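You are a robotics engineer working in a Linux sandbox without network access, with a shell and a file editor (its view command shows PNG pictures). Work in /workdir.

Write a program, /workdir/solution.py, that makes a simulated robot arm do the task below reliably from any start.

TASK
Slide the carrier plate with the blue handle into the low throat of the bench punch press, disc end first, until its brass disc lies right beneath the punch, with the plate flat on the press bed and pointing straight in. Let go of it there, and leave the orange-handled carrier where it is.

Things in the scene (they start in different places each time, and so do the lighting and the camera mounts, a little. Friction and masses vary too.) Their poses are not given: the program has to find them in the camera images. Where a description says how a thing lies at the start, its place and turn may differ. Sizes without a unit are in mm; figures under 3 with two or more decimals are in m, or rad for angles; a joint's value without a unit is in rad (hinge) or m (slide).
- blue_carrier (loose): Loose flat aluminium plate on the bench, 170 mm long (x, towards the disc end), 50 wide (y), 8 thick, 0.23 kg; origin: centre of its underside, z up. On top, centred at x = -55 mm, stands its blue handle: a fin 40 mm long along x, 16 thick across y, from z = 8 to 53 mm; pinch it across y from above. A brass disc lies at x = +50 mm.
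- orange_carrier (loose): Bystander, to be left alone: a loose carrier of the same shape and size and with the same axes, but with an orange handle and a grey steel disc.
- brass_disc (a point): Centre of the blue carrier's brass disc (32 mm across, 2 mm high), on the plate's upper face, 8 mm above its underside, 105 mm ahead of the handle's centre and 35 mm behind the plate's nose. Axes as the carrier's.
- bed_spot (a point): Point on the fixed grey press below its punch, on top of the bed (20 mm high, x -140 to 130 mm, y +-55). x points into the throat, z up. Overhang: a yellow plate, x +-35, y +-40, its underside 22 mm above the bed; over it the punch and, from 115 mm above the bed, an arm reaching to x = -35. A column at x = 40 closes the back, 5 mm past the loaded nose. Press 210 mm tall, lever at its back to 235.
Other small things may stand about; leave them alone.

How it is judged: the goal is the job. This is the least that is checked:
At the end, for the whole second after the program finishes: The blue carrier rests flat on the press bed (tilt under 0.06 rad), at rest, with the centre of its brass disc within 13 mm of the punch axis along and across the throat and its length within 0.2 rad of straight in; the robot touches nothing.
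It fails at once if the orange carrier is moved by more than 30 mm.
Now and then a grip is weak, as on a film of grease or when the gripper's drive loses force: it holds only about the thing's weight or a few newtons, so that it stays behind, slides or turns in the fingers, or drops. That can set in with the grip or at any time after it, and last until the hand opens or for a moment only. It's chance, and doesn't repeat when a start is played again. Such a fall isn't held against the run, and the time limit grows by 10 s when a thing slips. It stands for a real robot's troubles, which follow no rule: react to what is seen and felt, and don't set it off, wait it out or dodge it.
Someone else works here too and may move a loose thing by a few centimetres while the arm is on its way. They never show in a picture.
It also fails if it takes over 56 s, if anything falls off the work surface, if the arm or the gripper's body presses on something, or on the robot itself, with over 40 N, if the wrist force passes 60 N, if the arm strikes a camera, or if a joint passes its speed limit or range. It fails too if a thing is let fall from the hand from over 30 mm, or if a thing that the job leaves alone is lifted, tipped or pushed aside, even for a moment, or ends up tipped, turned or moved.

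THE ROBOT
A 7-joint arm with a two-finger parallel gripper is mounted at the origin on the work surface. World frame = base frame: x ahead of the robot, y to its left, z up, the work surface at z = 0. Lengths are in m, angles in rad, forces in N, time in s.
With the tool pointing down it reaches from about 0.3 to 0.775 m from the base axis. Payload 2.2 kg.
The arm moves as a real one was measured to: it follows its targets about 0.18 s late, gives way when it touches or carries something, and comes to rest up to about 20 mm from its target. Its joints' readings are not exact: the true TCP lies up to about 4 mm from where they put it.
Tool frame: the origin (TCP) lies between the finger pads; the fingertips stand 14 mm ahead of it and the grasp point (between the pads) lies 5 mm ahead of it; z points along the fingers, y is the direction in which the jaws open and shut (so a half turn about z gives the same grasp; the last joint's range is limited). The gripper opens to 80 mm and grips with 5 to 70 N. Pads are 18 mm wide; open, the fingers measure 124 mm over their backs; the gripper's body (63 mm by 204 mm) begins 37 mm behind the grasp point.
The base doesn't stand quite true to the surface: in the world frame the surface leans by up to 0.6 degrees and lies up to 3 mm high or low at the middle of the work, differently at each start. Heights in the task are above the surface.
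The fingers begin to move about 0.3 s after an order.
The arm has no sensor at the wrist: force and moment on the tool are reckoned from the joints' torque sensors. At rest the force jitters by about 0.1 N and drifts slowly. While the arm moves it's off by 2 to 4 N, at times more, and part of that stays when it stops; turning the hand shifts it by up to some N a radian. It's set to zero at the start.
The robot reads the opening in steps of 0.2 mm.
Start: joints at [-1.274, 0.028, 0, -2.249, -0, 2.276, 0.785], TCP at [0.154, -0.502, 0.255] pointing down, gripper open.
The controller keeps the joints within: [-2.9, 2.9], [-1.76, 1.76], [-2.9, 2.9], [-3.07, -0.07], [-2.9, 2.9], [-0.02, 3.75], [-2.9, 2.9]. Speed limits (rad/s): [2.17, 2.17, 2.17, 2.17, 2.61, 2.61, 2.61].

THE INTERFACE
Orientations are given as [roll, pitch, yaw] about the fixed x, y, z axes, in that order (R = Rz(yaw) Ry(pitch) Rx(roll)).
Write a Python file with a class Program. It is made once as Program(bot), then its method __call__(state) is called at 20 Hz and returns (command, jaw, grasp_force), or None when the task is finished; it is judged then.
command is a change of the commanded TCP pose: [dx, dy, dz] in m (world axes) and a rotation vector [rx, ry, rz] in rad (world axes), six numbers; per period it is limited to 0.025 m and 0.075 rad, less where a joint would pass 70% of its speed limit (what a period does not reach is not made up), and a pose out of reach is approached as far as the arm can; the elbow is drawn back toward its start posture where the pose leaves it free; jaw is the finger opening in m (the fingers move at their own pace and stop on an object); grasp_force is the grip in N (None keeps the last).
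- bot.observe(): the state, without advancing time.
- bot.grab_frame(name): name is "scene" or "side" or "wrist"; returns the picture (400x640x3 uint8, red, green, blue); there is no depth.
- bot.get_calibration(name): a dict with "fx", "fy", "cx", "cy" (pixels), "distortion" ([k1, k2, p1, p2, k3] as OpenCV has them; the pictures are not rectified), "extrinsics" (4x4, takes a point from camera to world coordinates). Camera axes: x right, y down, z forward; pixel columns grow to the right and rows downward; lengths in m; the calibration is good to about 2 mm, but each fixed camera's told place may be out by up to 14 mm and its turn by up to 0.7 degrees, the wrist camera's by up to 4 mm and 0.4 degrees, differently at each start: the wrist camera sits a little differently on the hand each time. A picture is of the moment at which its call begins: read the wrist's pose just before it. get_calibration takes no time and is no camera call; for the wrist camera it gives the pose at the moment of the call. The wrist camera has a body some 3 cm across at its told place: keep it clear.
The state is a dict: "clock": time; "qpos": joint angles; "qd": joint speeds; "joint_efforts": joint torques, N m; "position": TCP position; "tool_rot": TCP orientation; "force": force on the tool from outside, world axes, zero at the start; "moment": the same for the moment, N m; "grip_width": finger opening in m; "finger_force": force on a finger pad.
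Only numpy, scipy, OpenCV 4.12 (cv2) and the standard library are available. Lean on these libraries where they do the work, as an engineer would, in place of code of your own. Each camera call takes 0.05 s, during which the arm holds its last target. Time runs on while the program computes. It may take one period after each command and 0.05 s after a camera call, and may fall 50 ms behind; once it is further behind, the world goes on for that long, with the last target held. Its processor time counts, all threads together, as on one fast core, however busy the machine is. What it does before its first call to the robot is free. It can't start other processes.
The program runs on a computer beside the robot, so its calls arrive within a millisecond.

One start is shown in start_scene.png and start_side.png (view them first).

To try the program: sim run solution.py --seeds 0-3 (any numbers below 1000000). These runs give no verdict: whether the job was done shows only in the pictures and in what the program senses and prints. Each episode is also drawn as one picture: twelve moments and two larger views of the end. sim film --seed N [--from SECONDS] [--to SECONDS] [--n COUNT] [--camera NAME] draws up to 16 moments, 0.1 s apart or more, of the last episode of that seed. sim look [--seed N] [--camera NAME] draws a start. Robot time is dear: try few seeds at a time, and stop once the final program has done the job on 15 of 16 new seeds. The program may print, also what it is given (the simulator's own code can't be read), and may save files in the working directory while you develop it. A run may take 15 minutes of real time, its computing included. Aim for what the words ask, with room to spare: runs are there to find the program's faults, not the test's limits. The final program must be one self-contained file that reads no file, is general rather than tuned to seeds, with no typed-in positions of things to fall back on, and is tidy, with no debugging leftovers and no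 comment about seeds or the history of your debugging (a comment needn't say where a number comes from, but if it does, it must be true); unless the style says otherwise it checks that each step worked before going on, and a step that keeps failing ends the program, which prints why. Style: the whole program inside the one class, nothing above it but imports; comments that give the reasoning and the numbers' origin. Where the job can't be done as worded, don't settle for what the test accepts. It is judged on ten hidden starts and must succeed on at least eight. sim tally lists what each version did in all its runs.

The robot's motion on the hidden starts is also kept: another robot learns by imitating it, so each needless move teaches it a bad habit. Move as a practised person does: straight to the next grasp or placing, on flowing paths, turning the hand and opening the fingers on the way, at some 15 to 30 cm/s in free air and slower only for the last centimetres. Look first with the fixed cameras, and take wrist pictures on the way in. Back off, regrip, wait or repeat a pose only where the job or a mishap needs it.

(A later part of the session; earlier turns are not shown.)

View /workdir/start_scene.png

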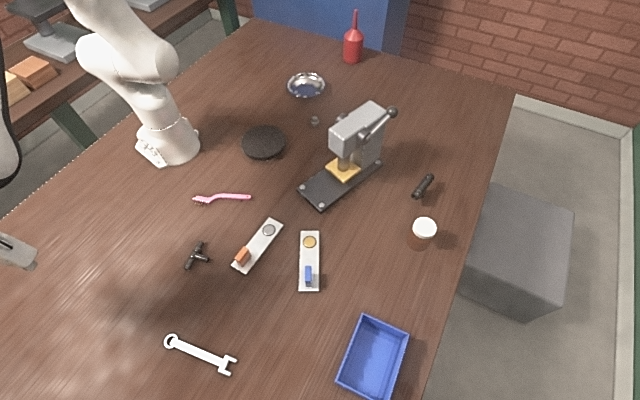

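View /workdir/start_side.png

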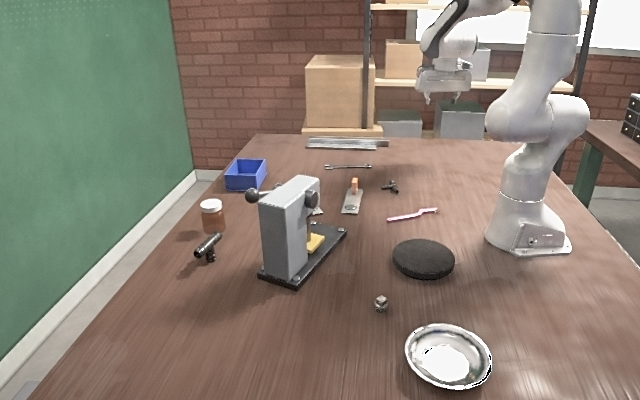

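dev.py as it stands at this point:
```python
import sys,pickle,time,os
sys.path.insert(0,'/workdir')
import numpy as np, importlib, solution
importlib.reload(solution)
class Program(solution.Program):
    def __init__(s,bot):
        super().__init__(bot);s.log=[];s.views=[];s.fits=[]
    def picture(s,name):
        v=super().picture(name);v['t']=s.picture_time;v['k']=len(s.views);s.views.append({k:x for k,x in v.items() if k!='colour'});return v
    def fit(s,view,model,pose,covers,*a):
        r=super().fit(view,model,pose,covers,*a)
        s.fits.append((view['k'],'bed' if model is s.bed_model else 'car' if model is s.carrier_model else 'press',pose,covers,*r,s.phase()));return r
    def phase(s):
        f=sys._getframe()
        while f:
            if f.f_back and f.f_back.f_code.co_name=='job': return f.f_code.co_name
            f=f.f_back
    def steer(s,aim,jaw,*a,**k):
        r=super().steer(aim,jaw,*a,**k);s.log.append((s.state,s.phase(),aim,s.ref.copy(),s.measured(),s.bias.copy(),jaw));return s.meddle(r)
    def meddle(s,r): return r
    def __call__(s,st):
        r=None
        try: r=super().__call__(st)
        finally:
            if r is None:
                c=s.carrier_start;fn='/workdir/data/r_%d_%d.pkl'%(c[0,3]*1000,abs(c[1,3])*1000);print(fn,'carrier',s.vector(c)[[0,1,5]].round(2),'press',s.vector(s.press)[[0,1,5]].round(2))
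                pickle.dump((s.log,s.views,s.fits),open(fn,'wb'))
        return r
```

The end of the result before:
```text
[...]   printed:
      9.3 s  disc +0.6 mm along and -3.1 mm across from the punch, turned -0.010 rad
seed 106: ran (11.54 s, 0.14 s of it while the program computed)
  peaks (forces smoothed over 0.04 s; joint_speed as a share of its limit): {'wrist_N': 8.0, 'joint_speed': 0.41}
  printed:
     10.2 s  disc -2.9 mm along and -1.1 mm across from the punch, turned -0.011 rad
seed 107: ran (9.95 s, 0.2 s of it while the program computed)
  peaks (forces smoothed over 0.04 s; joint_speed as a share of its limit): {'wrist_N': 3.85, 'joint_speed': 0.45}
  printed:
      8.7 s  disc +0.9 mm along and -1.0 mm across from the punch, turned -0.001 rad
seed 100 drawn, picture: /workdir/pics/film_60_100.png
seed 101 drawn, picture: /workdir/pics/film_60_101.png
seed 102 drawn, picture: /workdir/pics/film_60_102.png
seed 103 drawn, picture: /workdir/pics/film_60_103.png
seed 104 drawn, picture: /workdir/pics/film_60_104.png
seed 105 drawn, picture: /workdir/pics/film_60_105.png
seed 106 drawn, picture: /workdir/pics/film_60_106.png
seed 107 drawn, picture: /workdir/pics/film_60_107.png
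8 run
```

```bash
cd /workdir; sim run solution.py --seeds 108-115; python3 -c "
import cv2,numpy as np,glob
O=[]
for s in range(100,116):
    im=cv2.imread(glob.glob(f'pics/film_*_{s}.png')[-1]);a=im[:225,:300];b=im[450:675,900:];w=cv2.resize(im[675:,:600],(300,225),interpolation=cv2.INTER_AREA)
    O.append(cv2.putText(np.hstack([a,b,w]),str(s),(5,215),0,.7,(0,255,0),2))
cv2.imwrite('m.png',np.vstack([np.hstack(O[i:i+2]) for i in range(0,16,2)]))"
```

View /workdir/m.png

```text
seed 108: ran (11.37 s, 0.17 s of it while the program computed)
  peaks (forces smoothed over 0.04 s; joint_speed as a share of its limit): {'wrist_N': 6.05, 'joint_speed': 0.42}; upsets: ['blue_carrier was moved 27 mm at 2.0 s']
  printed:
     10.1 s  disc +0.6 mm along and -2.3 mm across from the punch, turned -0.005 rad
seed 109: ran (14.71 s, 0.31 s of it while the program computed)
  peaks (forces smoothed over 0.04 s; joint_speed as a share of its limit): {'wrist_N': 4.1, 'joint_speed': 0.66}
  printed:
     13.4 s  disc +0.2 mm along and +0.6 mm across from the punch, turned -0.000 rad
seed 110: ran (15.48 s, 0.18 s of it while the program computed)
  peaks (forces smoothed over 0.04 s; joint_speed as a share of its limit): {'wrist_N': 3.39, 'joint_speed': 0.66}
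  printed:
     14.2 s  disc +0.1 mm along and -1.0 mm across from the punch, turned -0.005 rad
seed 111: ran (16.53 s, 0.68 s of it while the program computed)
  peaks (forces smoothed over 0.04 s; joint_speed as a share of its limit): {'wrist_N': 4.06, 'joint_speed': 0.45}
  printed:
     15.2 s  disc -1.0 mm along and -3.5 mm across from the punch, turned -0.018 rad
seed 112: ran (10.55 s, 0.45 s of it while the program computed)
  peaks (forces smoothed over 0.04 s; joint_speed as a share of its limit): {'wrist_N': 3.15, 'joint_speed': 0.41}
  printed:
      9.2 s  giving up: the wrist camera can't make out the bed, so the place is unchecked
seed 113: ran (12.24 s, 0.14 s of it while the program computed)
  peaks (forces smoothed over 0.04 s; joint_speed as a share of its limit): {'wrist_N': 3.04, 'joint_speed': 0.49}
  printed:
      4.1 s  setting the carrier down to take a new grip
      4.3 s  the carrier has left the fingers
     10.9 s  disc -2.5 mm along and -1.4 mm across from the punch, turned +0.004 rad
seed 114: ran (14.02 s, 0.22 s of it while the program computed)
  peaks (forces smoothed over 0.04 s; joint_speed as a share of its limit): {'wrist_N': 3.42, 'joint_speed': 0.49}
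  printed:
     12.7 s  disc +1.1 mm along and -2.3 mm across from the punch, turned -0.015 rad
seed 115: ran (9.72 s, 0.17 s of it while the program computed)
  peaks (forces smoothed over 0.04 s; joint_speed as a share of its limit): {'wrist_N': 3.96, 'joint_speed': 0.48}
  printed:
      8.4 s  disc -1.3 mm along and -1.4 mm across from the punch, turned +0.001 rad
seed 108 drawn, picture: /workdir/pics/film_68_108.png
seed 109 drawn, picture: /workdir/pics/film_68_109.png
seed 110 drawn, picture: /workdir/pics/film_68_110.png
seed 111 drawn, picture: /workdir/pics/film_68_111.png
seed 112 drawn, picture: /workdir/pics/film_68_112.png
seed 113 drawn, picture: /workdir/pics/film_68_113.png
seed 114 drawn, picture: /workdir/pics/film_68_114.png
seed 115 drawn, picture: /workdir/pics/film_68_115.png
8 run
```

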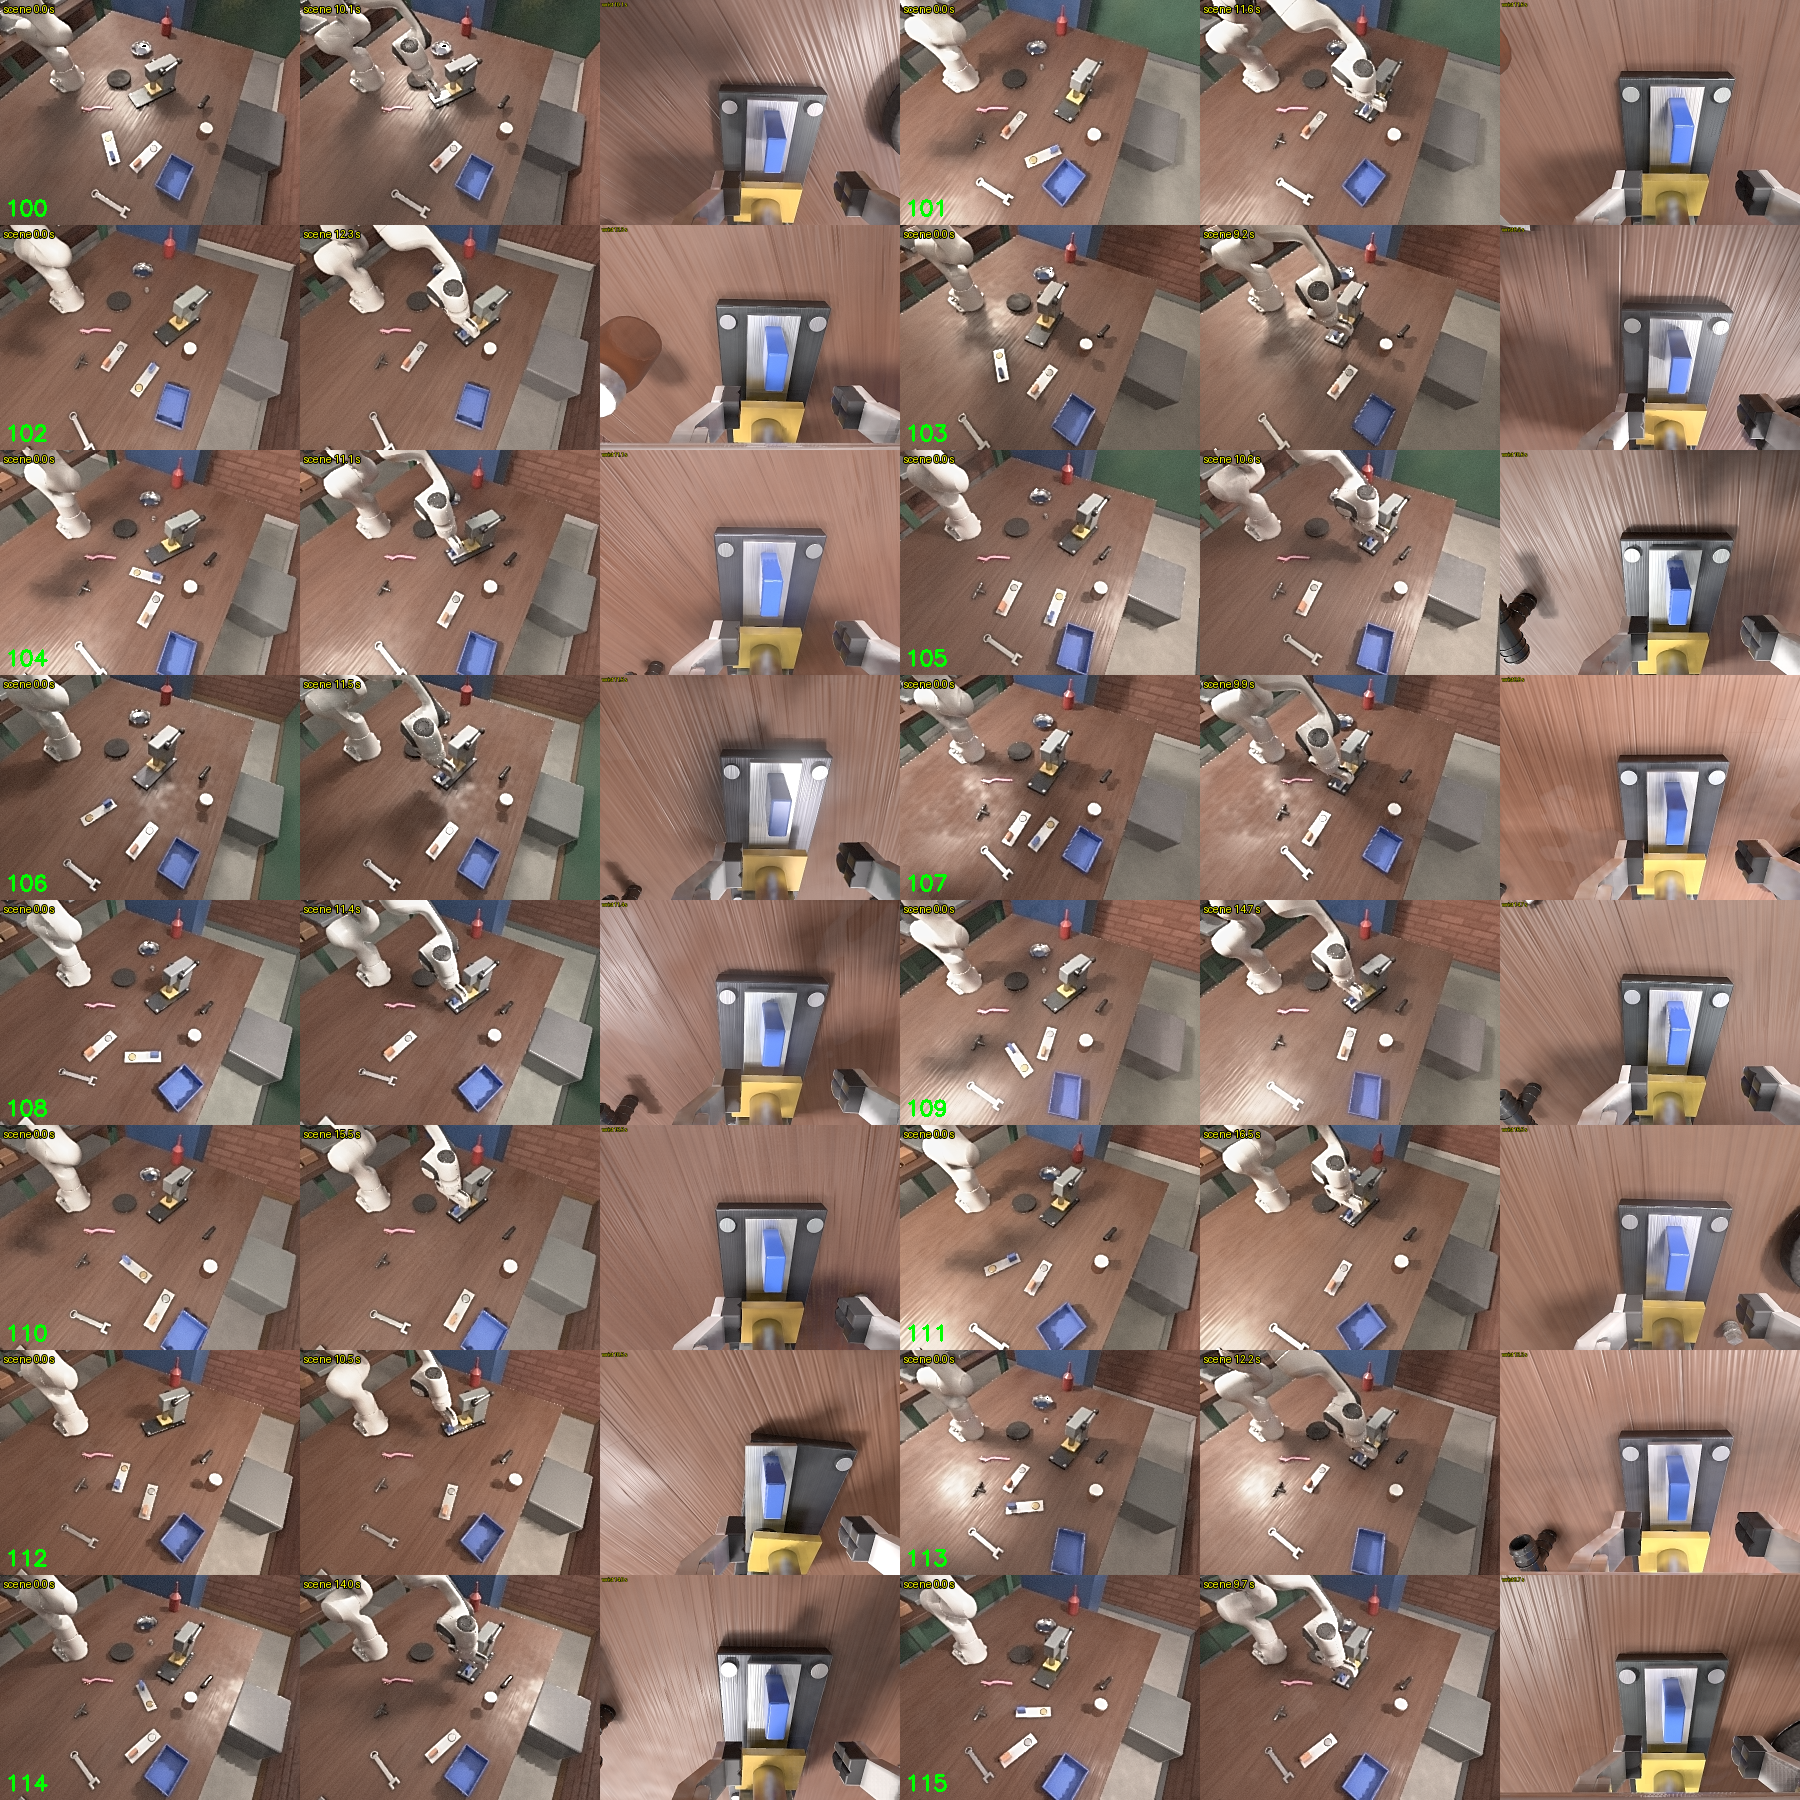

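```bash
cd /workdir; sim run dev.py --seeds 111-112 | grep -v drawn; ls -t data/r_* | head -2
```

```text
seed 111: ran (16.48 s, 0.68 s of it while the program computed)
  peaks (forces smoothed over 0.04 s; joint_speed as a share of its limit): {'wrist_N': 4.06, 'joint_speed': 0.45}
  printed:
     15.2 s  disc -1.1 mm along and -3.2 mm across from the punch, turned -0.016 rad
    /workdir/data/r_428_178.pkl carrier [ 0.43 -0.18 -2.08] press [0.46 0.24 1.47]
seed 112: ran (10.54 s, 0.44 s of it while the program computed)
  peaks (forces smoothed over 0.04 s; joint_speed as a share of its limit): {'wrist_N': 3.13, 'joint_speed': 0.41}
  printed:
      9.2 s  giving up: the wrist camera can't make out the bed, so the place is unchecked
    /workdir/data/r_489_187.pkl carrier [ 0.49 -0.19  1.93] press [0.47 0.3  1.09]
2 run
data/r_489_187.pkl
data/r_428_178.pkl
```

```bash
cd /workdir; python3 - <<'E'
import pickle,numpy as np,solution,cv2
s=solution.Program(None)
log,views,fits=pickle.load(open('data/r_489_187.pkl','rb'));O=[]
for v in views[:2]:
  o=cv2.resize(v['image'][...,::-1],None,fx=3,fy=3,interpolation=cv2.INTER_CUBIC)
  for k,n,p0,cov,p,q,ph in fits:
    if k==v['k'] and ph=='survey':
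        print(k,n,s.vector(p0).round(3),s.vector(p).round(3),round(q,2))
        if n=='press':
          for u in s.project(v,s.apply(p,s.press_model['edges'][:,:3])): cv2.circle(o,tuple((u*3+1).astype(int).tolist()),1,(0,255,0),-1)
  O.append(o[100:900,600:1400])
cv2.imwrite('m2.png',np.hstack(O))
E
python3 show.py 489_187 f 4 10 | grep bed; python3 show.py 428_178 fp 0 9 | cut -c1-100
```

View /workdir/m2.png

View /workdir/m.png

```text
0 press [0.467 0.303 0.02  0.    0.    1.047] [ 0.467  0.304  0.018  0.    -0.     1.011] 0.7
0 press [0.468 0.305 0.02  0.    0.    0.875] [ 0.467  0.304  0.018  0.    -0.     1.008] 0.7
0 press [0.461 0.299 0.02  0.    0.    1.219] [0.465 0.303 0.017 0.    0.    1.09 ] 0.75
0 car [ 0.488 -0.186  0.041  0.     0.     1.923] [ 0.49  -0.187  0.041  0.    -0.     1.928] 0.96
0 car [ 0.494 -0.187  0.041  0.     0.     2.004] [ 0.49  -0.187  0.041  0.    -0.     1.928] 0.94
0 car [ 0.476 -0.186  0.041  0.     0.     1.661] [ 0.489 -0.188  0.041  0.    -0.     1.919] 0.82
25 7.49 slide bed [452.8 340.2  16.9  -0.   -0.  108.8] q0.31 
26 7.74 slide bed [441.8 322.7  17.1   0.   -0.  108.8] q0.21 
27 7.99 slide bed [445.4 321.9  16.7   0.    0.  108.5] q0.24 
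28 9.19 relea bed [442.8 323.1  17.7   0.    0.  109.4] q0.23 
1 0.19 grasp car [ 438.6 -192.8   39.9    0.     0.  -211.6] q0.69 [ 210.1 -363.1 -209.     0.3   -0
2 2.24 grasp car [ 438.4 -190.4   40.2    0.    -0.1 -211. ] q0.71 [-102.   -20.   -99.5    7.1   14
3 2.49 grasp car [ 438.7 -189.9   40.7    0.1   -0.2 -210.8] q0.55 [-74.3  -1.3 -92.1   4.9  16.7  2
4 2.74 grasp car [ 440.4 -186.7   40.1    0.2   -0.1 -210.7] q0.45 [-49.6   2.3 -86.5   2.7  18.5  1
4 2.74 grasp car [ 440.4 -186.9   39.5   -0.     0.   103.6] q0.43 [ -49.6    2.4  -87.1   -2.6  -18
4 2.74 grasp car [ 440.4 -186.8   40.2    0.    -0.  -210.6] q0.45 [-49.6   2.3 -86.4   2.6  18.5  1
4 2.74 grasp car [ 450.3 -170.2   39.5   -0.     0.   103.4] q0.16 [ -68.5   -0.5  -83.5   -2.6  -18
5 2.99 grasp car [ 440.2 -186.3   40.4    0.2   -0.1 -210.6] q0.52 [-27.2   3.6 -70.4   1.5  19.1   
6 3.24 grasp car [ 440.2 -185.5   41.     0.2    0.  -210.5] q0.47 [-14.1   1.9 -35.8   0.4  19.4  -
6 3.24 grasp car [ 440.3 -185.5   41.1    0.     0.  -210.5] q0.46 [-14.1   2.  -35.8   0.3  19.4  -
6 3.24 grasp car [ 439.6 -187.1   39.8   -0.    -0.   103.8] q0.66 [-12.7   2.2 -37.3  -0.3 -19.4 31
6 3.24 grasp car [ 451.3 -196.    40.     0.     0.  -136.7] q0.17 [-10.8  16.7 -37.5  13.3  14.1  7
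7 3.49 grasp car [ 439.2 -186.7   40.6   -0.2   -0.   103.6] q0.57 [ -1.4   0.8  -9.2  -1.7 -19.1 31
8 3.74 grasp car [ 439.1 -186.1   40.6   -0.3   -0.   103.4] q0.70 [  -6.2   -9.   -30.3   -1.   -19
9 3.99 grasp car [ 438.5 -187.3   39.5   -0.3    0.   102.9] q0.64 [ -13.2   -7.2  -73.4   -4.6  -20
10 4.24 grasp car [ 437.5 -188.    39.1   -0.2    0.   102.8] q0.56 [ -15.6    1.2  -92.4   -9.3  -1
11 4.49 grasp car [ 436.5 -187.6   38.8   -0.1    0.   102.4] q0.45 [ -19.1   -1.6  -97.1  -13.8  -1
11 4.49 grasp car [ 437.  -187.4   39.9    0.    -0.  -211.2] q0.46 [-19.4  -1.7 -95.9  13.8  14.3  
11 4.49 grasp car [ 436.6 -187.6   38.8   -0.     0.   102.4] q0.45 [ -19.1   -1.6  -97.   -13.7  -1
11 4.49 grasp car [ 444.5 -189.9   38.6   -0.     0.   -93.3] q0.09 [-26.2   2.5 -95.9  18.5  -7.1 1
12 4.74 grasp car [ 436.1 -186.9   39.6   -0.1   -0.   101.9] q0.29 [ -17.4   -2.3 -101.3  -16.5  -1
12 4.74 grasp car [ 436.3 -186.9   40.3    0.    -0.  -211.4] q0.45 [ -17.6   -2.2 -100.6   16.5   1
12 4.74 grasp car [ 435.9 -186.9   39.4   -0.     0.   101.1] q0.29 [ -17.3   -2.3 -101.6  -16.3  -1
12 4.74 grasp car [ 428.2 -187.4   39.3   -0.    -0.  -112.5] q0.19 [  -9.8   -1.8 -103.1   18.1   -
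13 4.99 grasp car [ 436.5 -185.5   41.    -0.     0.   102.3] q0.26 [ -17.5   -1.   -98.7  -18.3   -
13 4.99 grasp car [ 436.  -186.2   40.7   -0.    -0.  -211.6] q0.42 [-17.2  -0.2 -99.   18.3   6.8 1
13 4.99 grasp car [ 436.2 -185.5   40.    -0.     0.   102.4] q0.26 [ -17.4   -1.   -99.7  -18.3   -
13 4.99 grasp car [ 426.1 -186.4   39.    -0.    -0.  -119.3] q0.20 [  -8.1    2.  -102.5   16.6  -1
14 5.24 grasp car [ 435.6 -185.    39.8    0.    -0.   102.4] q0.29 [ -16.5   -1.5  -98.   -19.5   -
14 5.24 grasp car [ 435.6 -185.5   40.6   -0.    -0.  -211.9] q0.49 [-16.5  -1.  -97.2  19.5   2.5 1
14 5.24 grasp car [438.2 105.6  39.1   0.    0.  -11.2] q0.00 [  97.1 -268.  -121.4   -6.   -18.8 -2
14 5.24 grasp car [440.3 105.3  39.    0.   -0.   -9.7] q0.28 [  95.1 -268.5 -121.1   -6.3  -18.7 -2
15 5.51 grasp car [ 435.6 -185.1   41.4   -0.1   -0.1 -212. ] q0.48 [-15.9  -1.1 -96.5  20.   -2.  1
16 5.76 grasp car [ 435.5 -184.8   41.7   -0.1   -0.1 -212.1] q0.43 [-16.1  -0.3 -96.3  20.2  -5.  1
16 5.76 grasp car [ 435.4 -184.7   41.5   -0.    -0.  -212.2] q0.43 [-16.1  -0.4 -96.5  20.3  -4.9 1
16 5.76 grasp car [ 435.5 -184.1   40.7    0.    -0.   102.8] q0.20 [ -15.8   -0.9  -97.4  -20.2    
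16 5.76 grasp car [ 435.4 -184.5   41.    -0.    -0.  -212.3] q0.49 [-16.   -0.5 -97.   20.3  -4.9 1
17 6.03 grasp car [ 435.4 -184.8   41.3   -0.1   -0.1 -212.1] q0.50 [-16.6   3.4 -96.7  20.1  -3.6 1
18 6.28 grasp car [ 435.6 -185.4   40.9   -0.1   -0.1 -211.9] q0.52 [-15.5  -0.2 -97.4  19.5   1.6 1
19 6.53 grasp car [ 436.1 -186.    41.    -0.    -0.1 -211.6] q0.44 [-16.2   0.1 -97.2  18.7   6.4 1
19 6.53 grasp car [ 436.  -186.1   41.    -0.    -0.  -211.6] q0.43 [-16.2   0.2 -97.2  18.7   6.5 1
19 6.53 grasp car [ 436.5 -185.4   41.2   -0.     0.   102.2] q0.27 [ -16.5   -0.6  -97.   -18.7   -
19 6.53 grasp car [ 425.2 -187.6   41.4   -0.    -0.  -126.3] q0.23 [ -6.    3.9 -98.9  17.3  -9.8 2
20 6.78 grasp car [ 436.2 -187.    40.6    0.    -0.  -211.5] q0.48 [-16.6   1.1 -97.8  17.8  10.4 1
20 6.78 grasp car [ 436.2 -187.    40.7    0.    -0.  -211.5] q0.48 [-16.6   1.1 -97.7  17.8  10.5 1
20 6.78 grasp car [ 436.  -186.8   40.2   -0.     0.   100.1] q0.30 [ -16.5    0.9  -98.3  -17.5  -1
20 6.78 grasp car [ 436.  -186.9   40.6    0.    -0.  -213.9] q0.38 [-16.4   1.  -97.9  17.5  10.9 1
21 7.03 grasp car [ 436.9 -187.6   41.1    0.1   -0.  -211.2] q0.47 [-17.8  -0.4 -98.7  16.3  14.2  
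21 7.03 grasp car [ 436.9 -187.6   41.1    0.    -0.  -211.2] q0.47 [-17.8  -0.4 -98.8  16.3  14.2  
21 7.03 grasp car [ 436.3 -187.8   40.4   -0.     0.   100.4] q0.42 [ -17.3   -0.3  -99.5  -15.9  -1
21 7.03 grasp car [ 443.3 -188.3   41.7   -0.    -0.  -100.9] q0.19 [-23.6   1.7 -96.8  20.   -7.9 1
22 7.28 grasp car [ 437.6 -187.7   40.3    0.1   -0.1 -211.1] q0.54 [-18.   -0.6 -98.9  12.3  16.5  
23 7.53 grasp car [ 436.7 -190.6   41.7    0.1   -0.1 -210.7] q0.62 [-15.    2.2 -92.5   7.   18.6  
24 7.78 grasp car [ 437.9 -189.7   41.8    0.    -0.2 -210.8] q0.59 [-13.5   6.7 -79.3   2.4  19.6  
25 8.03 grasp car [ 439.9 -185.9   41.1    0.2   -0.  -210.5] q0.49 [-14.6   5.6 -49.6   0.6  19.7  
26 8.28 grasp car [ 439.9 -185.4   40.8    0.2    0.  -210.5] q0.61 [ -8.8   7.2 -16.3   1.1  19.3
```

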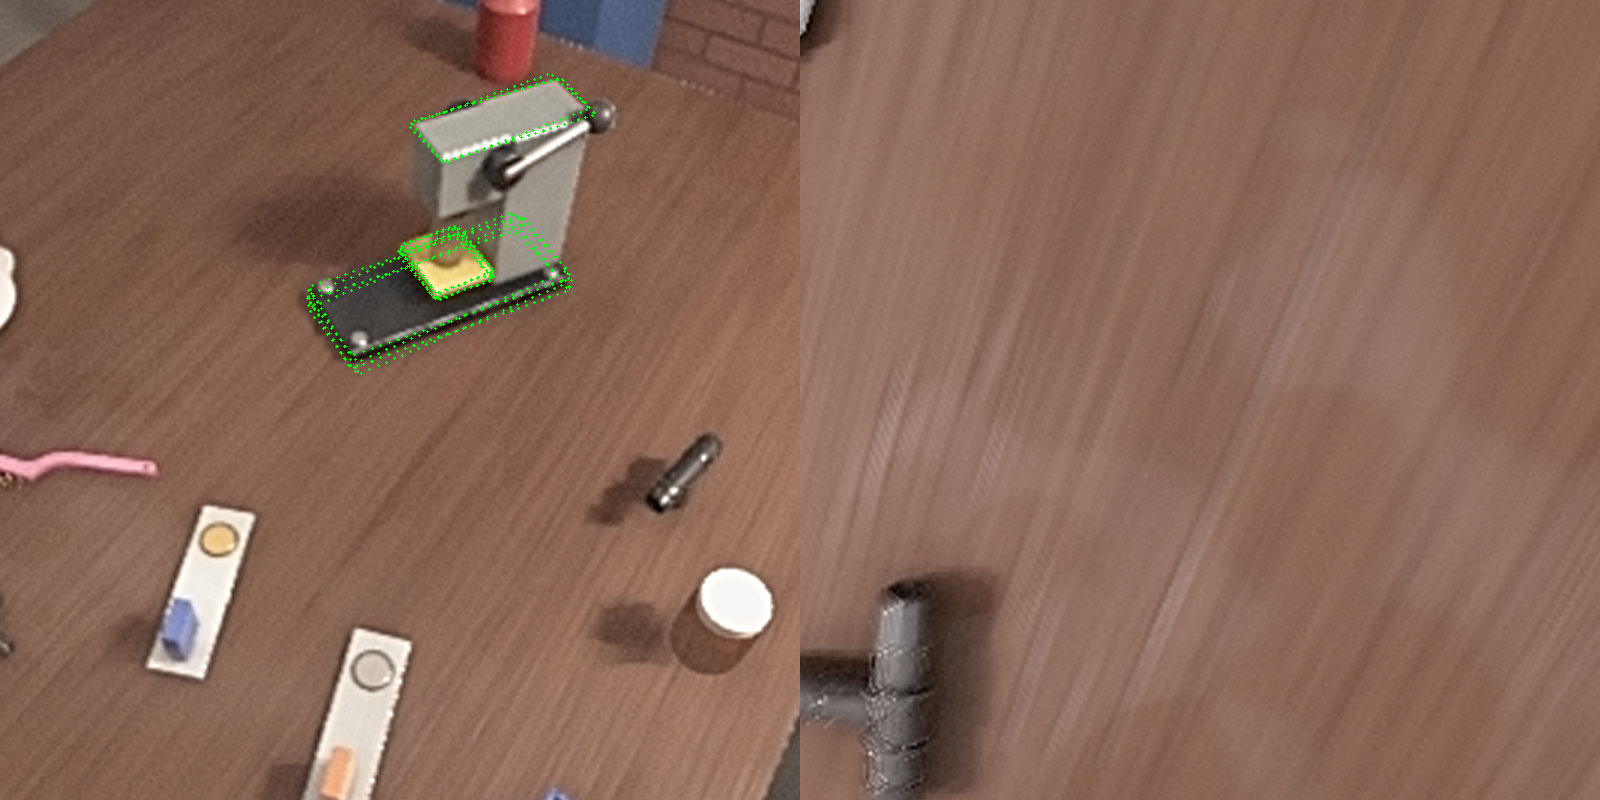

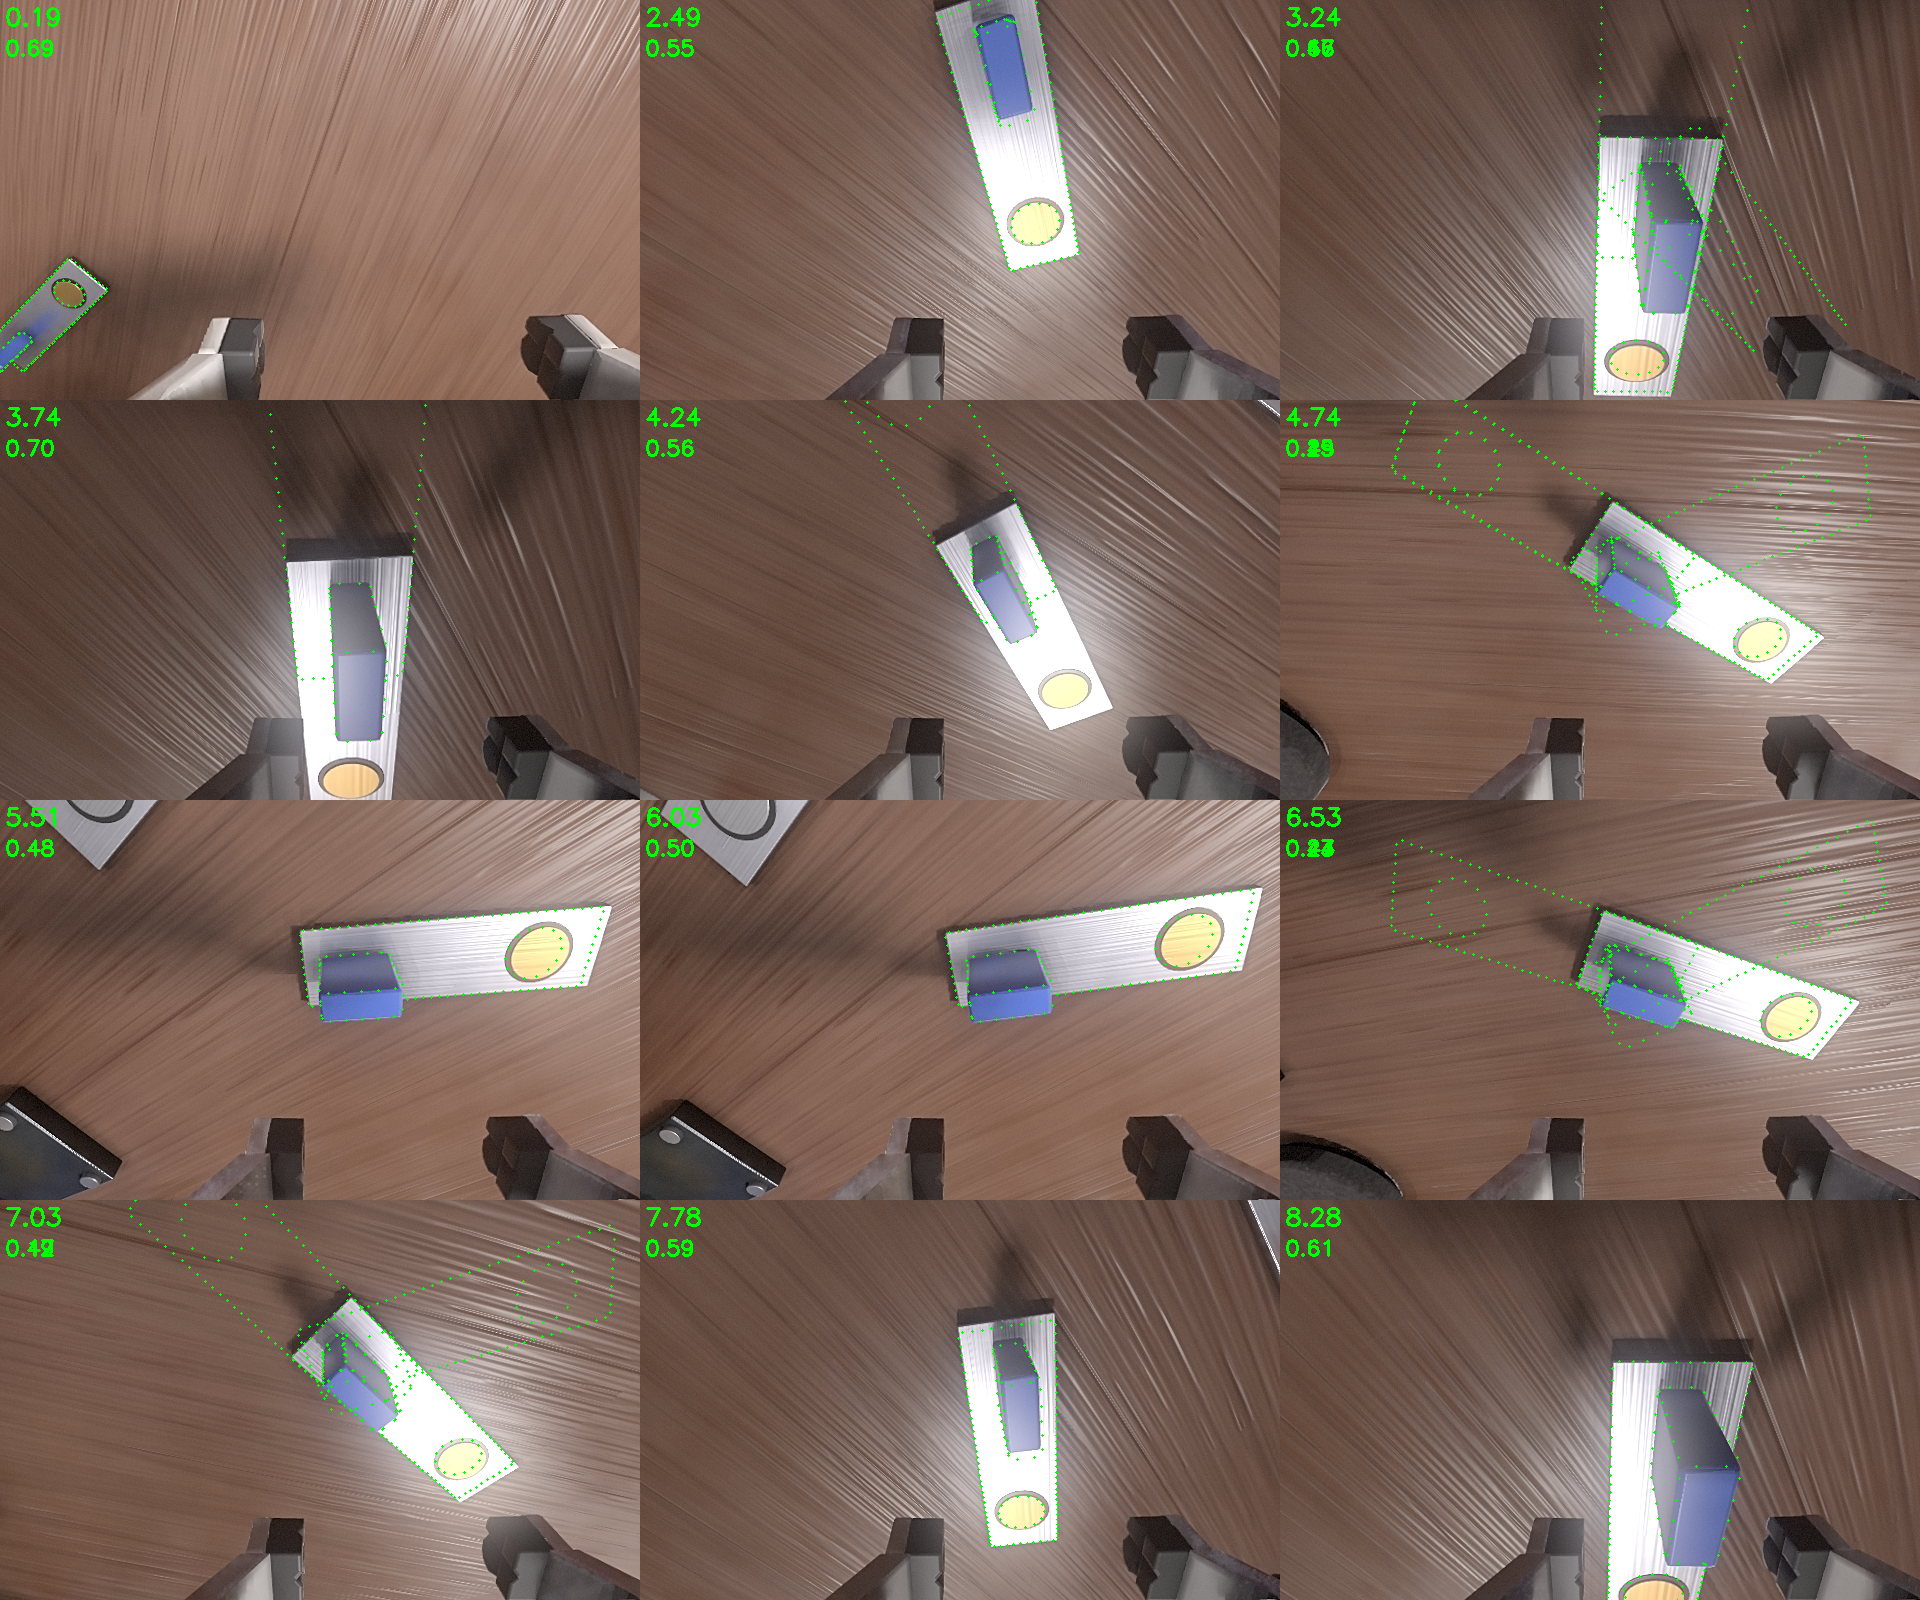

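```bash
cd /workdir; cat > t11.py <<'E'
import pickle,glob,numpy as np,solution,cv2
np.set_printoptions(precision=1,suppress=True,linewidth=220)
s=solution.Program(None);K=np.array([1000]*3+[100]*3)
log,views,fits=pickle.load(open('data/r_428_178.pkl','rb'))
for k,n,p0,cov,p,q,ph in fits:
  if k in (3,5,15,17) and q>.45:
    v=dict(views[k],colour=s.colours(views[k]['image']));print(k,round(q,2),s.vector(p)*K)
    for sp in (.003,.05):
      P,q=s.fit(v,s.carrier_model,p,cov,[.02,.02,.01,sp,sp,.1],s.grid(x=(.006,9),y=(.006,9),z=(.012,13)));print('   ',round(q,2),s.vector(P)*K)
log,views,fits=pickle.load(open('data/r_489_187.pkl','rb'))
k,n,p0,cov,p,q,ph=fits[-1];v=dict(views[k],colour=s.colours(views[k]['image']))
P,q=s.best(s.fit(v,s.bed_model,p0@s.pose([0,y,0],a),cov,[.02,.02,.003,.003,.003,.1],s.grid(x=(.03,21),y=(.03,21))) for y in (-.03,0,.03) for a in (-.15,-.1,-.05,0));print(s.vector(P)*K,q)
pickle.dump(P,open('data/true112.p','wb'))
for f in sorted(glob.glob('data/r_*.pkl')):
    log,views,fits=pickle.load(open(f,'rb'));T=P if '489_187' in f else [x for x in fits if x[1]=='bed' and x[5]>.4][-1][4]
    v=dict(views[0],colour=s.colours(views[0]['image']));L=[]
    for x in fits:
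        if x[0]==0 and x[1]=='press':
            E=np.linalg.inv(T@s.pose([-.14,0,0]))@x[4]@s.pose([-.14,0,0]);L.append('%s q%.2f s%.3f'%((s.vector(E)*K)[[0,1,5]],x[5],s.search(v,s.press_model,x[4],(),s.grid())[1]))
    print(f[7:-4].ljust(8),*L)
E
python3 t11.py
```

```text
3 0.55 [ 438.7 -189.9   40.7    0.1   -0.2 -210.8]
    0.61 [ 439.4 -188.9   41.7    0.1   -0.4 -211.1]
    0.7 [ 440.  -187.5   38.4    0.9   -3.5 -211.1]
5 0.52 [ 440.2 -186.3   40.4    0.2   -0.1 -210.6]
    0.5 [ 440.2 -186.3   40.4    0.4   -0.1 -210.6]
    0.76 [ 440.2 -185.9   40.3    1.1   -2.6 -211. ]
15 0.48 [ 435.6 -185.1   41.4   -0.1   -0.1 -212. ]
    0.65 [ 436.4 -186.5   45.7    0.    -0.2 -211.7]
    0.69 [ 435.8 -184.9   42.8    1.5   -2.6 -211. ]
17 0.5 [ 435.4 -184.8   41.3   -0.1   -0.1 -212.1]
    0.65 [ 436.2 -186.4   45.6    0.    -0.2 -211.8]
    0.7 [ 435.6 -184.7   42.7    1.5   -2.6 -211. ]
[450.9 319.5  15.5  -0.   -0.1  99.9] 0.64996076
325_349  [-6.4 -6.4  2.4] q0.75 s0.626 [-6.4 -6.4  2.4] q0.75 s0.619 [ 264.2   -1.5 -312.7] q0.48 s0.489
354_144  [-8.4  2.   2.1] q0.64 s0.601 [-5.4  3.2  1. ] q0.82 s0.611 [ 268.     9.  -311.3] q0.51 s0.467
409_45   [6.7 6.5 2.8] q0.89 s0.635 [ 277.4   12.3 -312.2] q0.58 s0.523 [6.7 6.4 2.7] q0.89 s0.636
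423_149  [3.4 3.5 4.3] q0.79 s0.604 [3.3 4.2 3.9] q0.81 s0.566 [ 273.3   14.1 -310.8] q0.57 s0.451
428_178  [-1.7  8.5  3.2] q0.77 s0.647 [-1.8  8.5  3.2] q0.77 s0.648 [ 268.5   16.7 -311.5] q0.52 s0.517
443_88   [-5.4 15.1  3.4] q0.73 s0.625 [-5.7 15.9  1.9] q0.66 s0.621 [-5.7  2.6  9.2] q0.71 s0.589
473_360  [-5.2 -2.1  3.4] q0.87 s0.670 [-5.1 -2.1  3.4] q0.87 s0.521 [ 264.9    7.  -310.7] q0.51 s0.517
489_187  [ -4.3 -23.7   1.2] q0.70 s0.629 [ -4.3 -23.5   1. ] q0.70 s0.631 [ -5.3 -33.9   9.2] q0.75 s0.597
491_191  [ 2.6 -7.5  3.2] q0.90 s0.566 [ 1.9 -8.   3.4] q0.86 s0.591 [ 0.4  1.6 -3. ] q0.63 s0.534
500_265  [-22.4  -3.8   3.1] q0.86 s0.599 [ 250.1    4.6 -310.9] q0.46 s0.477 [-23.1  -2.9   1.3] q0.77 s0.591
506_196  [2.7 6.6 0.8] q0.83 s0.643 [2.5 2.4 4.6] q0.81 s0.621 [ 4.6 14.6 -3.7] q0.68 s0.601
542_161  [ 8.4 -2.6  4. ] q0.86 s0.631 [ 278.7    7.9 -310.4] q0.48 s0.510 [ 8.4 -2.1  3.6] q0.81 s0.630
557_246  [-13.2 -16.    2.5] q0.80 s0.602 [ 257.4   -8.4 -311.1] q0.48 s0.483 [-13.1 -16.9   2.9] q0.81 s0.587
566_169  [-8.  -3.9  1.8] q0.88 s0.617 [-8.2 -3.9  1.8] q0.88 s0.616 [ 262.9    1.  -312.5] q0.59 s0.490
571_83   [ 5.5 -3.1  2.7] q0.70 s0.554 [ 276.2    4.2 -311.5] q0.56 s0.523 [ 5.4 -2.8  2.4] q0.63 s0.632
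583_283  [-2.2 13.8  2.1] q0.81 s0.590 [-2.2 14.3  2. ] q0.80 s0.612 [-1.9 13.8  2.2] q0.79 s0.611
587_81   [-1.2  9.7  2.4] q0.86 s0.648 [ 269.3   16.1 -311.9] q0.48 s0.508 [-1.2  9.6  2.5] q0.84 s0.663
591_35   [11.9  2.8  3.6] q0.74 s0.565 [11.9  2.8  3.7] q0.74 s0.565 [ 282.3   12.2 -310.7] q0.59 s0.451
613_46   [11.1  5.9  2.8] q0.89 s0.517 [11.   5.9  2.8] q0.89 s0.591 [ 281.6   12.9 -312. ] q0.55 s0.427
620_175  [3.  8.6 1.7] q0.79 s0.589 [3.  9.1 1.4] q0.82 s0.586 [ 273.5   12.8 -312.8] q0.45 s0.435
621_96   [-8.2 -7.   2.2] q0.60 s0.512 [-7.9 -7.   2.2] q0.55 s0.557 [ 268.1   -1.3 -312.1] q0.44 s0.426
652_215  [2.5 7.9 2.5] q0.79 s0.583 [ 2.3 10.4  1.1] q0.74 s0.575 [ 273.7   14.8 -311.6] q0.36 s0.439
655_114  [-4.2  1.4  2.1] q0.82 s0.654 [-4.2  1.4  2.1] q0.82 s0.652 [ 266.4    6.7 -312.2] q0.42 s0.494
719_280  [-2.3 -2.3  2.8] q0.79 s0.621 [-2.2 -2.3  2.8] q0.79 s0.622 [ 268.1    3.5 -312.3] q0.55 s0.503
```

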